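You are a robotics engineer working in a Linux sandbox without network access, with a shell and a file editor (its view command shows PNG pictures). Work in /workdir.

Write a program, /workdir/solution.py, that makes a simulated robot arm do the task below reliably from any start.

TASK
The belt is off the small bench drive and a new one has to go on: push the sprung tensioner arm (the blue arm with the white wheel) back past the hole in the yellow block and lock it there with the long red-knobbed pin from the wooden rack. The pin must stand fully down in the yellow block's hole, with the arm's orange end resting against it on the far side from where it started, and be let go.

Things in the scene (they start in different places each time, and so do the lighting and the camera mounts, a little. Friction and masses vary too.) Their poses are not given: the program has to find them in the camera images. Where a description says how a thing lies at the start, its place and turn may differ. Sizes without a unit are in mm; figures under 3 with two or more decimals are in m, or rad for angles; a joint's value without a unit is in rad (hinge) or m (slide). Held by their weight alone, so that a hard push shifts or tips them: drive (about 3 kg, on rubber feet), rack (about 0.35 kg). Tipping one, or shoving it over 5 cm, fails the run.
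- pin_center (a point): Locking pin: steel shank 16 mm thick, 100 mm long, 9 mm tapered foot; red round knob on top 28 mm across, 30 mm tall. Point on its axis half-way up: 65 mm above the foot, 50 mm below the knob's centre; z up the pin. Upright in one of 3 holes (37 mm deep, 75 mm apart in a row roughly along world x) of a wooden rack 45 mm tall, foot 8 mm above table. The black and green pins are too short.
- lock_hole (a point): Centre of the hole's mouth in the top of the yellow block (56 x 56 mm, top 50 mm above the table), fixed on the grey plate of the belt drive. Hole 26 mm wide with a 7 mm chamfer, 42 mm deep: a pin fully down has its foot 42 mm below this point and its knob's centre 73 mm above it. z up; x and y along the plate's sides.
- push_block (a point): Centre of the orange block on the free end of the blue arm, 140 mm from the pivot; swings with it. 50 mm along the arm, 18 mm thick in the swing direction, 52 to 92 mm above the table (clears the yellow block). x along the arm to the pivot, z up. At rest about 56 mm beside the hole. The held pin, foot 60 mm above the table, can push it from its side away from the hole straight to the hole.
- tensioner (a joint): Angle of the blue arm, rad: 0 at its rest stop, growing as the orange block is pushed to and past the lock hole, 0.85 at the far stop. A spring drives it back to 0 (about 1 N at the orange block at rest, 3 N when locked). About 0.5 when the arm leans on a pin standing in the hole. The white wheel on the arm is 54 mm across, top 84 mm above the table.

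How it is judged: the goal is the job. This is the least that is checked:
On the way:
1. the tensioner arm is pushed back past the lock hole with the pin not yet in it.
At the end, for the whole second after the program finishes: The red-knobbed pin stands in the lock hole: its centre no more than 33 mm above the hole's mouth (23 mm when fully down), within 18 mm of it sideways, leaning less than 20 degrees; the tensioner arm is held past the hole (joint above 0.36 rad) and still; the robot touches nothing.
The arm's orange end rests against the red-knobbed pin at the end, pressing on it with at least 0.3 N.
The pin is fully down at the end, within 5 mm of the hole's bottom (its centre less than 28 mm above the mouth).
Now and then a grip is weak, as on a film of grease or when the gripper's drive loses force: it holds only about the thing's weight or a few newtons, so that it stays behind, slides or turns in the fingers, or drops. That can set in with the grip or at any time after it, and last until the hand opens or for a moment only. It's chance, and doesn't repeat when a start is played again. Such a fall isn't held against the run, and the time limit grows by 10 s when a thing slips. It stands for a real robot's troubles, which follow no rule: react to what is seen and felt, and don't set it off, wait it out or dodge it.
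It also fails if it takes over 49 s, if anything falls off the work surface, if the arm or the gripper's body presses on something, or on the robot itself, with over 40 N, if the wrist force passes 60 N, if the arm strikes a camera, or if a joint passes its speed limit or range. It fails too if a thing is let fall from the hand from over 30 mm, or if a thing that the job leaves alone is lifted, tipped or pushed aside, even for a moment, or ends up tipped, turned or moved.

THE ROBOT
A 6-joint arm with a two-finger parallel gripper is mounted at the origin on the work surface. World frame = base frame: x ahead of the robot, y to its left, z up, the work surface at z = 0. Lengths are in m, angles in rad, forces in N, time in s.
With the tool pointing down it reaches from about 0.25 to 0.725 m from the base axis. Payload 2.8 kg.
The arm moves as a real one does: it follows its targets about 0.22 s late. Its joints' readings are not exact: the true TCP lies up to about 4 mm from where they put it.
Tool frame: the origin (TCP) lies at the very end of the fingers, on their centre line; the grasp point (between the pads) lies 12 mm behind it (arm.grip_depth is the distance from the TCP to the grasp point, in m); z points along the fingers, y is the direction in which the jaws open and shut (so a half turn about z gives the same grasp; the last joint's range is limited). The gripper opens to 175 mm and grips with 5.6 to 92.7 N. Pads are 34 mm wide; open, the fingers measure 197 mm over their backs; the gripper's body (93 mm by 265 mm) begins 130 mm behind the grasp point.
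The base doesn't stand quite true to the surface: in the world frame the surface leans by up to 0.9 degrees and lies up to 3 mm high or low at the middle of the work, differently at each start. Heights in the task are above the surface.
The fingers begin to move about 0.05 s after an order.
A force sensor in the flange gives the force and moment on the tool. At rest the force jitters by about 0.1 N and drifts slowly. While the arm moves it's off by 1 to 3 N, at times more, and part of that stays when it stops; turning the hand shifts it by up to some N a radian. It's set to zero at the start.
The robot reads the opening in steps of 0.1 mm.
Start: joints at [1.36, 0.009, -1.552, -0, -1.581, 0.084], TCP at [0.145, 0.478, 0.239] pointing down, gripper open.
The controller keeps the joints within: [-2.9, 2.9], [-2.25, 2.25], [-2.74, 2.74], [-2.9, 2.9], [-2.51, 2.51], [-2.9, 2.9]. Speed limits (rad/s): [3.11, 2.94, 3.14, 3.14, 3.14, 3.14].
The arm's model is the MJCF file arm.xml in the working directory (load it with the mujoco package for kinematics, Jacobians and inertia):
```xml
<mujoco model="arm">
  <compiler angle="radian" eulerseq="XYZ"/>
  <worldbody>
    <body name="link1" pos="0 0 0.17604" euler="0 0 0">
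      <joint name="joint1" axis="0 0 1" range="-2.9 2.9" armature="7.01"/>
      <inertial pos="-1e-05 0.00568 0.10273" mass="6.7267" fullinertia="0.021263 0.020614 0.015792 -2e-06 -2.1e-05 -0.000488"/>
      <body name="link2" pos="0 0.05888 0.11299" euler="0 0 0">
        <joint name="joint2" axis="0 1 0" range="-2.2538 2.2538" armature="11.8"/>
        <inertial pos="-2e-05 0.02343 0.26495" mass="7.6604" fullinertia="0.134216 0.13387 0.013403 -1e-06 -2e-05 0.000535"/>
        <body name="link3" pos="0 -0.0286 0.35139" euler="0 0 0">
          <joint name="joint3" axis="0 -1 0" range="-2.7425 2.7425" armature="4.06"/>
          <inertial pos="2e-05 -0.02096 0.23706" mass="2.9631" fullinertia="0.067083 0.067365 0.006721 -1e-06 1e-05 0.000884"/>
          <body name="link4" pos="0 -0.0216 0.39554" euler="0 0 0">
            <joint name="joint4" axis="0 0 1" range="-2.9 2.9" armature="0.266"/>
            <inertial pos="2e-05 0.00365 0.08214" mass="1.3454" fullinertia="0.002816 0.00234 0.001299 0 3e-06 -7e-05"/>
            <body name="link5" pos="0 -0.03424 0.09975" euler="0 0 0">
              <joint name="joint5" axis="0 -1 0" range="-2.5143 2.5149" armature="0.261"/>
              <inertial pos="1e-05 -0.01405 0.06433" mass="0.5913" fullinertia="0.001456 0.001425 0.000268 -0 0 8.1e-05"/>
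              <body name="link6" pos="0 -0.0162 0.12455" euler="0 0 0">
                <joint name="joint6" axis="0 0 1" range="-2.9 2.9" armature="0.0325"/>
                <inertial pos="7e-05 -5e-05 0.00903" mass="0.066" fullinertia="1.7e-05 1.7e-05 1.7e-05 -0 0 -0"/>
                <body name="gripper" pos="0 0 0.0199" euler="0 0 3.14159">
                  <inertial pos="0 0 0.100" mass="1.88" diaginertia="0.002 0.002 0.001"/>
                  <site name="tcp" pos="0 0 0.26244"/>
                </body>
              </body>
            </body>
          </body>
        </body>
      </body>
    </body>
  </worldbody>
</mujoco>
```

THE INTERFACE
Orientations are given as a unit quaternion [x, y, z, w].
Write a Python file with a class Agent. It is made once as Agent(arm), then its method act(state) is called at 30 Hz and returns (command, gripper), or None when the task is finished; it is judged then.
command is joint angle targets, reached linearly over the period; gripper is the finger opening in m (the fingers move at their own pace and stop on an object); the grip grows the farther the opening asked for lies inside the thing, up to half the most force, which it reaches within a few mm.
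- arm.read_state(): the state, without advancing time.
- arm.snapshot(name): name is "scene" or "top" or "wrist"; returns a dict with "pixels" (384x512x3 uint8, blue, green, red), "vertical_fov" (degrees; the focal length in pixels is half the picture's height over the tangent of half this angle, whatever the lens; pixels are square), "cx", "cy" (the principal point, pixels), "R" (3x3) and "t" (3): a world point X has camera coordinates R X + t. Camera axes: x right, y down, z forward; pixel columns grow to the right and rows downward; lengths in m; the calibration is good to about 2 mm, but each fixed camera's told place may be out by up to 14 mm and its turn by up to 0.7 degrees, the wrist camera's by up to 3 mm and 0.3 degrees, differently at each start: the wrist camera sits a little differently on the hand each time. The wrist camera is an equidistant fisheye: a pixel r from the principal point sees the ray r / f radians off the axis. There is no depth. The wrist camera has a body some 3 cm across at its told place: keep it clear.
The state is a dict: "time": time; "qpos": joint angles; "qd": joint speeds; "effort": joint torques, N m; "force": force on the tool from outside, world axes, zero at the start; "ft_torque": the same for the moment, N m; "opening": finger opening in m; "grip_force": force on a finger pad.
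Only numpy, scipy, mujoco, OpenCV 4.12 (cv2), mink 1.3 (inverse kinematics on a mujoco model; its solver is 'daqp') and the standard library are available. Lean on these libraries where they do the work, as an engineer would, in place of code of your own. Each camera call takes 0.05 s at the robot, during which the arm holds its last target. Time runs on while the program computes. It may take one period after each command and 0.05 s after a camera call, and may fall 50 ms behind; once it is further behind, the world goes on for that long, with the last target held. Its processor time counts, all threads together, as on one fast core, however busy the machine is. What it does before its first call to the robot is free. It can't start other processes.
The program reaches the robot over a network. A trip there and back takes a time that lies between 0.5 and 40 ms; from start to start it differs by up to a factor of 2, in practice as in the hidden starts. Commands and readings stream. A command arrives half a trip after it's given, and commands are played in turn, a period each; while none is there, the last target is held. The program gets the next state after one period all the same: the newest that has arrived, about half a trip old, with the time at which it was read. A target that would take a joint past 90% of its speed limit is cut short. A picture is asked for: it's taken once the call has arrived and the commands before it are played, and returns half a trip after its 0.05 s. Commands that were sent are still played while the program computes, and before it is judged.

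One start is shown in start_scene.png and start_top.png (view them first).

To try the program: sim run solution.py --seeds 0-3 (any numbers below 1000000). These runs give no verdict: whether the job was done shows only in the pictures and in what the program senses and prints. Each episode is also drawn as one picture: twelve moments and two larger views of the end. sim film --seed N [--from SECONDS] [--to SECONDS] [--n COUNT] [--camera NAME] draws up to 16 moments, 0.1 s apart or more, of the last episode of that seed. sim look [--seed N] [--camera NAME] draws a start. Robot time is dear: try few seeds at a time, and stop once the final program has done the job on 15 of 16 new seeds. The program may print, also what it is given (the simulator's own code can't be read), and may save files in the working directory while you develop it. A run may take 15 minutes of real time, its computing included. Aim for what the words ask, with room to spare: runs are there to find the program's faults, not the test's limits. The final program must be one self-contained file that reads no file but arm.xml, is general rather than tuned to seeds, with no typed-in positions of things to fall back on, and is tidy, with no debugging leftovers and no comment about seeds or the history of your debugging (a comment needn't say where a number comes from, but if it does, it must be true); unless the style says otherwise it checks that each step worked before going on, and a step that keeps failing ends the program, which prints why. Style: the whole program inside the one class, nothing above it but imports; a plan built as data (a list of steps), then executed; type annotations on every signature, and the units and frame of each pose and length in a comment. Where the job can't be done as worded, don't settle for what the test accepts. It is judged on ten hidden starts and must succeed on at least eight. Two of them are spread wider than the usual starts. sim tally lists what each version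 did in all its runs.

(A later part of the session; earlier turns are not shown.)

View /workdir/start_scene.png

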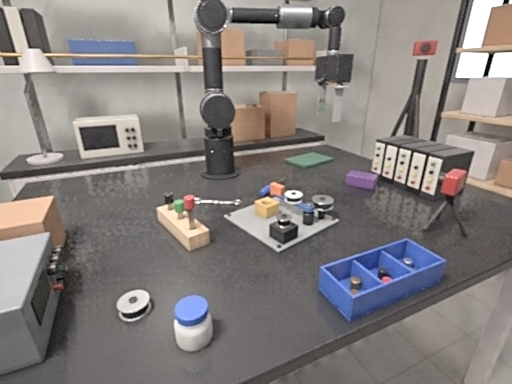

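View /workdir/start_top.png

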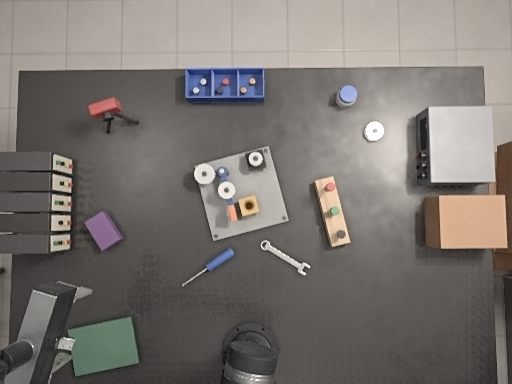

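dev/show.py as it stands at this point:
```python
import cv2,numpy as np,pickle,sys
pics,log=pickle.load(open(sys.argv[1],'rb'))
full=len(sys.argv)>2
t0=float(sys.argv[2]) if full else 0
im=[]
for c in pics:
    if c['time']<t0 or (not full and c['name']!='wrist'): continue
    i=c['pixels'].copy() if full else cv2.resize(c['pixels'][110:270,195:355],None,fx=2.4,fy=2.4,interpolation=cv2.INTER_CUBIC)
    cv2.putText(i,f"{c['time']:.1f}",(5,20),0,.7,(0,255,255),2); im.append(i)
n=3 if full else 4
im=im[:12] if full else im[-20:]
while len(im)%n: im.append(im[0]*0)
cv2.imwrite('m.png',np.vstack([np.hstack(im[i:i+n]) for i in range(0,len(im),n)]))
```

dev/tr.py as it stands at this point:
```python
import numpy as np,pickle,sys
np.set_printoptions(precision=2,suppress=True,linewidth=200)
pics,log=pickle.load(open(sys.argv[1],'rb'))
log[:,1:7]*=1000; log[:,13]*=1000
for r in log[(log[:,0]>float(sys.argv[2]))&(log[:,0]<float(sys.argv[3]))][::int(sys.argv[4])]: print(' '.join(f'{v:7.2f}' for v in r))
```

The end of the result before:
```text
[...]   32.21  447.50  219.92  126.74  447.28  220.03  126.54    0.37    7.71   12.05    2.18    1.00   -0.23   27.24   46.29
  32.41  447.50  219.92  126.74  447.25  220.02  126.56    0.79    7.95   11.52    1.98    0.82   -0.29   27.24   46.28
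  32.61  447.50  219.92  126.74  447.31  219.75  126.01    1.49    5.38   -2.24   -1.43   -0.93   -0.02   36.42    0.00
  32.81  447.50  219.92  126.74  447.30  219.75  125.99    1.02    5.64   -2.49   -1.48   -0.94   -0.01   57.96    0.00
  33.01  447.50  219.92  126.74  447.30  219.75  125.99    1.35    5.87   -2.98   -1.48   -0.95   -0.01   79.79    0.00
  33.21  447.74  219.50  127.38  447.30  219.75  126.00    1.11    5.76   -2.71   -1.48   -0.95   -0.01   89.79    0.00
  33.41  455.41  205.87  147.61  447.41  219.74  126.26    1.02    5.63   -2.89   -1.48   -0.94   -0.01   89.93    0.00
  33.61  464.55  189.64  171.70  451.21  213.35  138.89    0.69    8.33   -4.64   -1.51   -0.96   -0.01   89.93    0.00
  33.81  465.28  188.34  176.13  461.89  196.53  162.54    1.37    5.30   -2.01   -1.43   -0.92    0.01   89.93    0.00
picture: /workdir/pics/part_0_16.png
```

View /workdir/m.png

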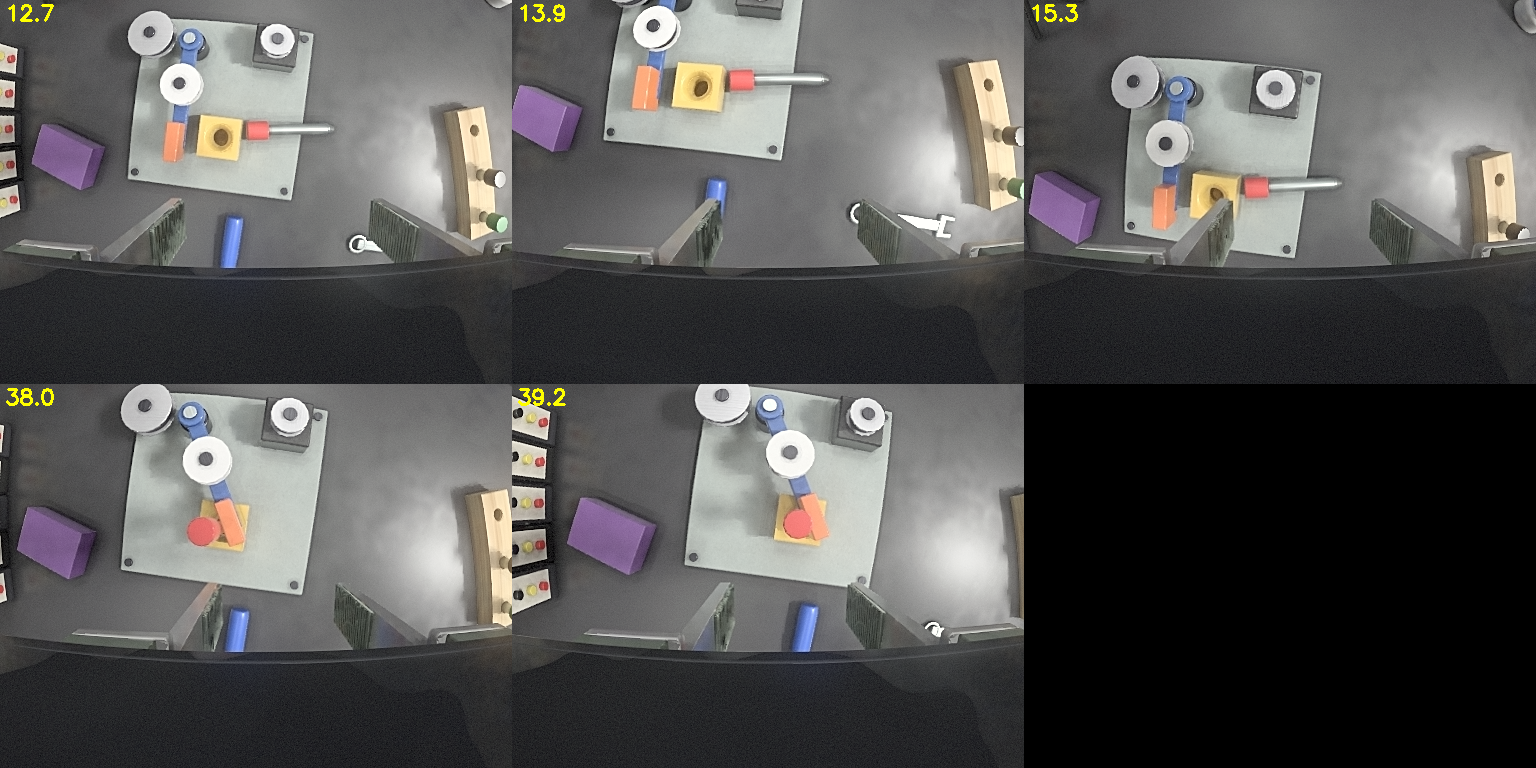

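```bash
cd /workdir; cat > gof.sh <<'E'
#!/bin/bash
cd /workdir; (cat solution.py dev/hook.py dev/fault.py; echo "FAULT=$2") > faultrun.py; echo "== $2"; sim run faultrun.py --seeds $1 | grep -v -e printed -e '^1 run'
E
./gof.sh 17 '("lift pin",0.0,None,0.0284)'; ./gof.sh 18 '("push arm",0.9,0.35,0.034)'; ./gof.sh 19 '("insert pin",0.6,0.35,0.031)'; ./gof.sh 20 '("carry pin",0.5,None,0.02785)';  ./gof.sh 21 '("carry pin",0.8,0.04,0.0285)'
```

```text
== ("lift pin",0.0,None,0.0284)
seed 17: ran (29.87 s)
  peaks (forces smoothed over 0.04 s; joint_speed as a share of its limit): {'wrist_N': 14.07, 'joint_speed': 0.44}
    LOG dev/log/1799218427_b952.pk
    8.9 s: 'lift pin' failed: the pin has slid 22 mm in the fingers
    28.5 s: the tensioner is locked.
    [survey 0.0] [measure drive 0.0] [grip pin 3.2] [lift pin 8.0] FAULT@8.2 sl22/z8 [rack pin 9.0] sl16/z5 [grip pin 11.7] [lift pin 13.9] sl0/z30 [carry pin 15.6] sl0/z128 sl0/z68 [push arm 19.7] sl0/z68 [insert pin 21.5] sl0/z14 [check lock 26.2] tri[546.3  88.2 139.5] rel[-2.6  7. ]
seed 17 drawn, picture: /workdir/pics/film_21_17.png
== ("push arm",0.9,0.35,0.034)
seed 18: stopped at 49.00 s: out of time (49.0 s, 0.12 s of it while the program computed)
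  peaks (forces smoothed over 0.04 s; joint_speed as a share of its limit): {'wrist_N': 21.45, 'joint_speed': 0.48}
    LOG dev/log/1799218502_1367.pk
    14.2 s: 'push arm' failed: the pin has left the fingers
    34.2 s: 'insert pin' failed: the pin stops 47 mm short of the bottom
    39.8 s: 'rack pin' failed: the pin stops 44 mm short of the bottom
    [survey 0.0] [measure drive 0.0] [grip pin 3.1] [lift pin 7.5] sl0/z30 [carry pin 9.1] sl0/z128 sl0/z68 [push arm 12.7] FAULT@13.7 [find pin 14.2] shank[ 0.309  0.951 -0.   ] tri[505.7 197.8  23.5] rel[ 35.  156.4] shank[ 0.279  0.941 -0.191] [pick up pin 18.9] [carry pin 28.0] sl0/z128 sl0/z68 [push arm 31.5] sl0/z68 [insert pin 33.1] sl0/z55 [rack pin 34.3] sl0/z128 sl0/z52 [rack pin 39.8]
seed 18 drawn, picture: /workdir/pics/film_22_18.png
== ("insert pin",0.6,0.35,0.031)
seed 19: ran (28.42 s)
  peaks (forces smoothed over 0.04 s; joint_speed as a share of its limit): {'wrist_N': 40.62, 'joint_speed': 0.47}
    LOG dev/log/1799218625_c222.pk
    17.0 s: 'insert pin' failed: the pin stops 51 mm short of the bottom
    23.4 s: 'rack pin' failed: the pin stops 40 mm short of the bottom
    25.2 s: 'rack pin' failed: the pin stops 40 mm short of the bottom
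    27.0 s: 'rack pin' failed: the pin stops 40 mm short of the bottom
    Giving up: 'rack pin' keeps failing.
    [survey 0.0] [measure drive 0.0] [grip pin 3.0] [lift pin 7.9] sl0/z30 [carry pin 9.5] sl0/z128 sl0/z68 [push arm 14.0] sl0/z68 [insert pin 15.8] FAULT@16.4 sl0/z59 [rack pin 17.1] sl0/z128 sl0/z48 [rack pin 23.5] sl0/z48 [rack pin 25.3] sl0/z48
seed 19 drawn, picture: /workdir/pics/film_23_19.png
== ("carry pin",0.5,None,0.02785)
seed 20: ran (40.33 s)
  peaks (forces smoothed over 0.04 s; joint_speed as a share of its limit): {'wrist_N': 14.51, 'joint_speed': 0.44}
    LOG dev/log/1799218704_ae6d.pk
    12.4 s: 'carry pin' failed: the grip is weak (1.7 N)
    38.9 s: the tensioner is locked.
    [survey 0.0] [measure drive 0.0] [grip pin 3.0] [lift pin 8.0] sl0/z30 [carry pin 9.7] FAULT@10.2 sl-6/z134 [rack pin 12.5] sl0/z122 sl0/z8 [grip pin 21.0] [lift pin 23.4] sl0/z30 [carry pin 25.0] sl0/z128 sl0/z68 [push arm 29.5] sl0/z68 [insert pin 31.3] sl0/z8 [check lock 36.6] tri[484.2 121.  132.5] rel[-2.3  8.3]
seed 20 drawn, picture: /workdir/pics/film_24_20.png
== ("carry pin",0.8,0.04,0.0285)
seed 21: ran (24.38 s)
  peaks (forces smoothed over 0.04 s; joint_speed as a share of its limit): {'wrist_N': 11.79, 'joint_speed': 0.39}
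    LOG dev/log/1799218802_8d9c.pk
    23.0 s: the tensioner is locked.
    [survey 0.0] [measure drive 0.0] [grip pin 3.1] [lift pin 8.0] sl0/z30 [carry pin 9.6] FAULT@10.4 sl5/z123 sl5/z68 [push arm 13.6] sl5/z68 [insert pin 15.4] sl0/z13 [check lock 20.6] tri[521.4 172.3 134.7] rel[-0.1  7.4]
seed 21 drawn, picture: /workdir/pics/film_25_21.png
```

```bash
cd /workdir; python3 dev/show.py dev/log/1799218502_1367.pk 14; cp m.png m2.png; python3 dev/tr.py dev/log/1799218502_1367.pk 24 35 5; python3 dev/show.py dev/log/1799218625_c222.pk;  python3 dev/tr.py dev/log/1799218625_c222.pk 16.2 17.4 1
```

View /workdir/m2.png

View /workdir/m.png

View /workdir/pics/film_22_18.png

```text
  24.02  505.89  198.46   48.60  505.92  198.48   59.62    7.26   -3.60    0.27   -0.45    0.14   -0.22   47.95    0.00
  24.19  505.89  198.46   41.94  505.91  198.48   52.95    8.14   -2.82    0.46   -0.46    0.15   -0.20   47.95    0.00
  24.36  505.89  198.46   38.60  505.91  198.47   46.29    7.18   -3.05    0.54   -0.44    0.13   -0.19   47.95    0.00
  24.52  505.89  198.46   36.10  505.76  198.42   41.01    6.82   -2.82   -0.36   -0.47    0.15   -0.18   47.95    0.00
  24.69  505.89  198.46   33.60  505.94  198.48   38.02    7.72   -2.97   -0.23   -0.45    0.16   -0.21   47.95    0.00
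  24.86  505.89  198.46   31.10  505.96  198.49   35.38    8.18   -2.76    0.31   -0.45    0.15   -0.22   47.95    0.00
  25.02  505.89  198.46   28.60  505.92  198.47   32.79    8.06   -2.68    0.40   -0.46    0.15   -0.20   47.95    0.00
  25.19  505.89  198.46   26.10  505.92  198.47   30.27    7.78   -2.55    0.50   -0.46    0.13   -0.19   47.95    0.00
  25.36  505.89  198.46   23.60  505.90  198.46   27.74    7.39   -2.35    0.09   -0.46    0.15   -0.17   47.95    0.00
  25.52  505.89  198.46   21.10  505.90  198.46   25.25    7.07   -2.42    0.27   -0.46    0.13   -0.19   47.95    0.00
  25.69  505.89  198.46   18.60  505.90  198.46   22.74    7.71   -2.13    0.80   -0.43    0.13   -0.18   47.95    0.00
  25.86  505.89  198.46   16.60  505.90  198.47   20.24    7.45   -2.78    0.76   -0.44    0.13   -0.20   47.95    0.00
  26.02  505.89  198.46   16.60  505.83  198.45   17.85    7.50   -3.05    0.21   -0.46    0.14   -0.19   47.95    0.00
  26.19  505.89  198.46   16.60  506.66  198.53   17.29    9.62   -3.25    2.34   -0.56   -0.51   -0.30   42.53    0.98
  26.36  505.89  198.46   16.60  506.83  198.60   17.17    7.60   -3.02    4.93   -0.26   -0.04   -0.20   27.38   48.39
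  26.52  505.89  198.46   16.60  506.83  198.60   17.13    7.10   -3.06    6.03   -0.20   -0.13   -0.23   27.38   48.76
  26.69  505.89  198.46   19.40  506.81  198.60   17.12    7.34   -3.04    5.93   -0.21   -0.12   -0.21   27.38   48.78
  26.86  505.89  198.46   34.95  506.82  198.59   17.12    7.55   -2.55    6.11   -0.20   -0.20   -0.24   27.38   48.74
  27.02  505.89  198.46   66.40  501.86  198.18   21.20    5.74   -2.51   -2.95   -0.66    0.30   -0.18   27.38   46.08
  27.19  505.89  198.46  109.39  504.38  198.57   45.76    7.51   -4.39   -3.11   -0.60    0.16   -0.19   27.38   46.08
  27.36  505.89  198.46  155.30  505.44  198.93   81.64    6.91   -2.86   -2.27   -0.60    0.21   -0.18   27.38   46.08
  27.52  505.89  198.46  194.54  506.23  199.14  124.85    7.96   -3.88   -1.87   -0.58    0.19   -0.21   27.38   46.08
  27.69  505.89  198.46  219.81  506.73  199.22  167.56    8.17   -3.05   -1.21   -0.55    0.18   -0.18   27.38   46.08
  27.86  505.89  198.46  229.35  506.74  199.11  201.11    7.82   -1.70    0.24   -0.55    0.17   -0.19   27.38   46.08
  28.02  505.88  198.42  230.01  506.45  198.58  220.40    8.10   -2.59   -0.79   -0.57    0.18   -0.20   27.38   46.08
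  28.19  505.38  196.85  230.24  506.02  197.94  227.02    7.23   -2.12   -1.73   -0.54    0.20   -0.20   27.38   46.08
  28.36  503.71  191.62  231.02  506.02  195.79  228.75    7.95   -2.84   -1.69   -0.60    0.18   -0.20   27.38   46.08
  28.52  500.75  182.34  232.41  504.74  192.36  229.53    8.25   -2.91   -2.10   -0.47    0.21   -0.21   27.38   46.08
  28.69  496.81  169.97  234.26  501.84  185.17  231.95    7.48   -3.67    0.03   -0.16    0.23   -0.23   27.38   46.08
  28.86  492.45  156.32  236.30  497.26  174.73  232.27    7.85   -3.79    1.09    0.29    0.26   -0.24   27.38   46.07
  29.02  488.37  143.53  238.22  493.15  162.50  233.19    8.21   -2.98   -0.87    0.81    0.34   -0.25   27.38   46.07
  29.19  485.18  133.52  239.71  490.14  150.50  235.40    6.90   -4.19   -0.31    1.31    0.41   -0.25   27.38   46.07
  29.36  483.25  127.46  240.62  487.02  139.74  237.20    8.95   -3.54    1.78    1.65    0.46   -0.24   27.38   46.07
  29.52  482.55  125.28  240.95  484.83  132.40  239.24    8.62   -2.41   -0.39    1.88    0.53   -0.22   27.38   46.07
  29.69  482.51  125.13  240.97  483.63  128.33  240.80    8.50   -3.31    1.46    1.94    0.55   -0.22   27.38   46.07
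  29.86  482.51  125.13  239.47  483.05  126.03  241.45    8.35   -3.82    1.30    1.96    0.53   -0.22   27.38   46.07
  30.02  482.51  125.13  231.97  482.90  125.30  241.30    9.77   -4.15    1.49    1.91    0.50   -0.20   27.38   46.08
  30.19  482.51  125.13  224.47  481.90  124.26  237.72    8.84   -4.00    2.29    1.89    0.51   -0.25   27.38   46.08
  30.36  482.51  125.13  216.97  482.88  124.69  230.66    8.05   -3.97    2.36    1.97    0.53   -0.20   27.38   46.08
  30.52  482.51  125.13  209.47  482.79  124.96  222.56    7.98   -4.69    1.29    1.93    0.53   -0.21   27.38   46.08
  30.69  482.51  125.13  201.97  482.66  125.07  214.69    8.55   -3.94    1.79    1.95    0.52   -0.21   27.38   46.08
  30.86  482.51  125.13  194.47  482.60  125.12  207.02    8.38   -4.24    2.41    1.95    0.50   -0.20   27.38   46.08
  31.02  482.51  125.13  186.97  482.57  125.14  199.44    8.31   -4.27    1.44    1.94    0.53   -0.21   27.38   46.08
  31.19  482.51  125.13  180.97  482.55  125.15  191.90    9.13   -4.47    2.28    1.95    0.51   -0.21   27.38   46.08
  31.36  482.51  125.13  180.97  482.51  125.11  184.77    8.49   -4.61    0.97    1.97    0.55   -0.22   27.38   46.08
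  31.52  482.51  125.12  180.97  482.48  125.08  181.85    8.47   -4.00    1.85    1.95    0.53   -0.22   27.38   46.08
  31.69  482.24  122.56  180.97  482.55  125.17  181.34    8.98   -4.15    2.23    1.95    0.50   -0.20   27.38   46.08
  31.86  481.18  112.52  180.97  482.12  124.39  180.24    8.11   -3.54    2.56    1.94    0.49   -0.16   27.38   46.08
  32.02  479.33   94.95  180.97  480.27  119.47  178.56    8.34   -3.67    1.59    2.01    0.54   -0.18   27.38   46.08
  32.19  477.09   73.66  180.97  479.67  106.01  180.00    9.19   -3.50    1.66    1.97    0.50   -0.18   27.38   46.08
  32.36  475.02   54.01  180.97  478.39   87.26  180.58    8.66   -1.41    2.66    2.31    0.51   -0.03   27.38   46.08
  32.52  473.62   40.69  180.97  476.23   67.15  180.73    8.30   -1.40    1.65    2.35    0.55   -0.10   27.38   46.08
  32.69  473.07   35.48  180.97  474.54   50.30  180.92    8.24   -1.84    1.37    2.51    0.58   -0.04   27.38   46.08
  32.86  473.03   35.12  180.97  473.68   40.19  181.14    8.78   -1.66    2.69    2.39    0.43    0.09   27.52   46.09
  33.02  473.03   35.12  180.97  473.29   36.54  181.05    8.70   -2.30    2.69    2.33    0.42    0.08   27.52   46.09
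  33.19  473.03   35.12  176.80  473.15   35.65  180.87    8.19   -1.37    2.67    2.24    0.42    0.01   27.38   46.09
  33.36  473.03   35.12  172.64  473.27   35.52  179.79    7.76   -1.68    2.88    2.21    0.56   -0.13   27.38   46.08
  33.52  473.03   35.12  168.47  473.51   35.52  176.37    8.68   -1.41    2.53    2.23    0.48   -0.06   27.38   46.09
  33.69  473.03   35.12  164.30  473.51   35.27  171.78    8.81   -1.32    2.48    2.24    0.50   -0.06   27.38   46.09
  33.86  473.03   35.12  167.75  473.62   35.15  167.75    9.09   -1.50    8.00    1.02   -0.02    0.05   27.38   46.12
  34.02  473.03   35.12  167.75  473.76   34.70  167.24    7.99   -1.95   21.32   -1.84   -1.01   -0.11   27.38   46.19
  34.19  473.03   35.12  167.75  473.71   34.66  167.33    8.95   -1.97   17.13   -0.99   -0.95    0.14   27.52   46.20
  34.36  473.03   35.12  174.36  473.76   34.75  167.47    8.61   -1.91   13.43   -0.02   -0.57    0.11   27.52   46.17
  34.52  473.04   35.16  180.97  473.69   35.06  168.11    8.23   -2.25    1.04    2.53    0.57   -0.03   27.38   46.08
  34.69  473.69   41.37  180.97  472.82   34.68  175.16    7.85   -2.35    0.76    2.40    0.60   -0.10   27.38   46.08
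  34.86  475.93   62.59  180.97  473.40   36.43  180.09    7.81   -3.49    1.27    2.39    0.64   -0.16   27.38   46.08
  16.23  435.39  261.22  157.67  435.12  261.14  164.37    0.54    1.74   -1.02    0.96    0.13    0.01   27.24   46.36
  16.26  435.39  261.22  156.83  435.15  261.14  163.81    0.58    2.19   -0.89    0.94    0.16    0.01   27.24   46.36
  16.29  435.39  261.22  156.00  435.19  261.15  163.23    0.07    1.82   -0.89    0.93    0.15   -0.01   27.24   46.36
  16.32  435.39  261.22  155.17  435.23  261.17  162.61    0.64    1.44   -0.79    0.92    0.16    0.01   27.24   46.36
  16.36  435.39  261.22  154.33  435.28  261.20  161.99    0.44    1.54   -1.05    0.92    0.18    0.01   27.24   46.36
  16.39  435.39  261.22  153.50  435.34  261.24  161.37    0.28    1.13   -0.47    0.91    0.15    0.01   27.24   46.36
  16.43  435.39  261.22  152.67  435.41  261.28  160.75    0.63    1.45   -1.00    0.91    0.16    0.01   27.24   46.36
  16.46  435.39  261.22  151.83  435.47  261.32  160.12    0.33    1.41   -1.05    0.91    0.17    0.01   27.24   46.36
  16.49  435.39  261.22  151.00  435.52  261.37  159.47    0.75    1.09   -0.86    0.92    0.15    0.00   27.24   46.36
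  16.52  435.39  261.22  150.17  435.57  261.39  158.71    1.01    1.53   -0.76    0.89    0.15    0.02   27.52   13.66
  16.56  435.39  261.22  149.33  435.53  261.12  157.84    1.52   -1.07   -0.28    0.00    0.00    0.00   29.33    0.35
  16.59  435.39  261.22  156.95  435.64  261.20  156.95    0.63    2.59    4.82    1.05    0.23    0.01   30.16    5.61
  16.62  435.39  261.22  156.95  435.84  261.19  156.21    0.94   -0.38    6.21    0.27    0.11    0.01   30.72    3.84
  16.66  435.39  261.22  156.95  435.97  261.23  155.60    0.82   -0.17   10.37    0.24    0.09    0.00   30.86    5.59
  16.69  435.39  261.22  156.95  436.14  261.26  155.04    1.16   -0.72   10.79    0.25    0.07    0.01   31.00    5.82
  16.73  435.39  261.22  156.95  436.16  261.21  154.77    0.84   -0.77   10.60    0.24    0.12    0.00   31.00    5.77
  16.76  435.39  261.22  156.95  436.16  261.22  154.78    0.89   -0.83   10.71    0.24    0.11    0.00   31.14    5.42
  16.79  435.39  261.22  156.95  436.17  261.22  154.78    0.83   -0.60   10.49    0.24    0.08    0.00   31.14    5.30
  16.82  435.39  261.22  156.95  436.17  261.21  154.77    0.82   -0.49   10.66    0.22    0.10    0.02   31.14    5.26
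  16.86  435.39  261.22  156.95  436.18  261.22  154.79    0.40   -0.67    9.90    0.20    0.12    0.02   31.14    5.20
  16.89  435.39  261.22  156.95  436.23  261.28  154.85    0.40   -0.35    9.18    0.54    0.20    0.00   30.86   11.63
  16.93  435.39  261.22  156.95  436.39  261.44  155.06    0.03    1.86    8.68    1.50    0.39    0.02   29.75   45.04
  16.96  435.39  261.22  156.95  436.52  261.56  155.21    0.27    2.60    5.49    1.46    0.30    0.03   29.61   44.64
  17.09  435.39  261.22  157.16  436.21  261.32  155.38    0.68    2.29    2.83    1.17    0.16    0.02   29.61   44.22
  17.12  435.39  261.22  158.26  436.01  261.17  155.48    0.49    1.49    1.80    1.08    0.14    0.02   29.47   44.06
  17.16  435.39  261.22  160.28  435.80  261.02  155.58    0.83    1.31    0.58    1.00    0.10    0.01   29.47   43.92
  17.19  435.39  261.22  162.67  435.65  260.92  155.69    1.03    1.71   -0.81    0.91    0.07    0.00   29.47   43.79
  17.23  435.39  261.22  164.69  435.54  260.83  155.81    0.87    1.29   -1.22    0.86    0.04    0.03   29.47   43.69
  17.26  435.39  261.22  165.79  435.45  260.76  155.98    1.37    0.85   -1.99    0.82    0.02    0.02   29.47   43.66
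  17.29  435.39  261.22  166.00  435.35  260.69  156.30    0.90    1.42   -2.55    0.82    0.02    0.01   29.47   43.67
  17.32  435.40  261.26  166.00  435.26  260.62  156.88    0.81    0.87   -3.26    0.80    0.01    0.01   29.47   43.65
  17.36  435.44  261.54  166.00  435.18  260.57  157.71    0.64    0.90   -3.31    0.78    0.03    0.01   29.47   43.64
  17.39  435.55  262.24  166.00  435.18  260.57  158.76   -0.33    1.30   -3.02    0.77    0.05    0.01   29.47   43.63
```

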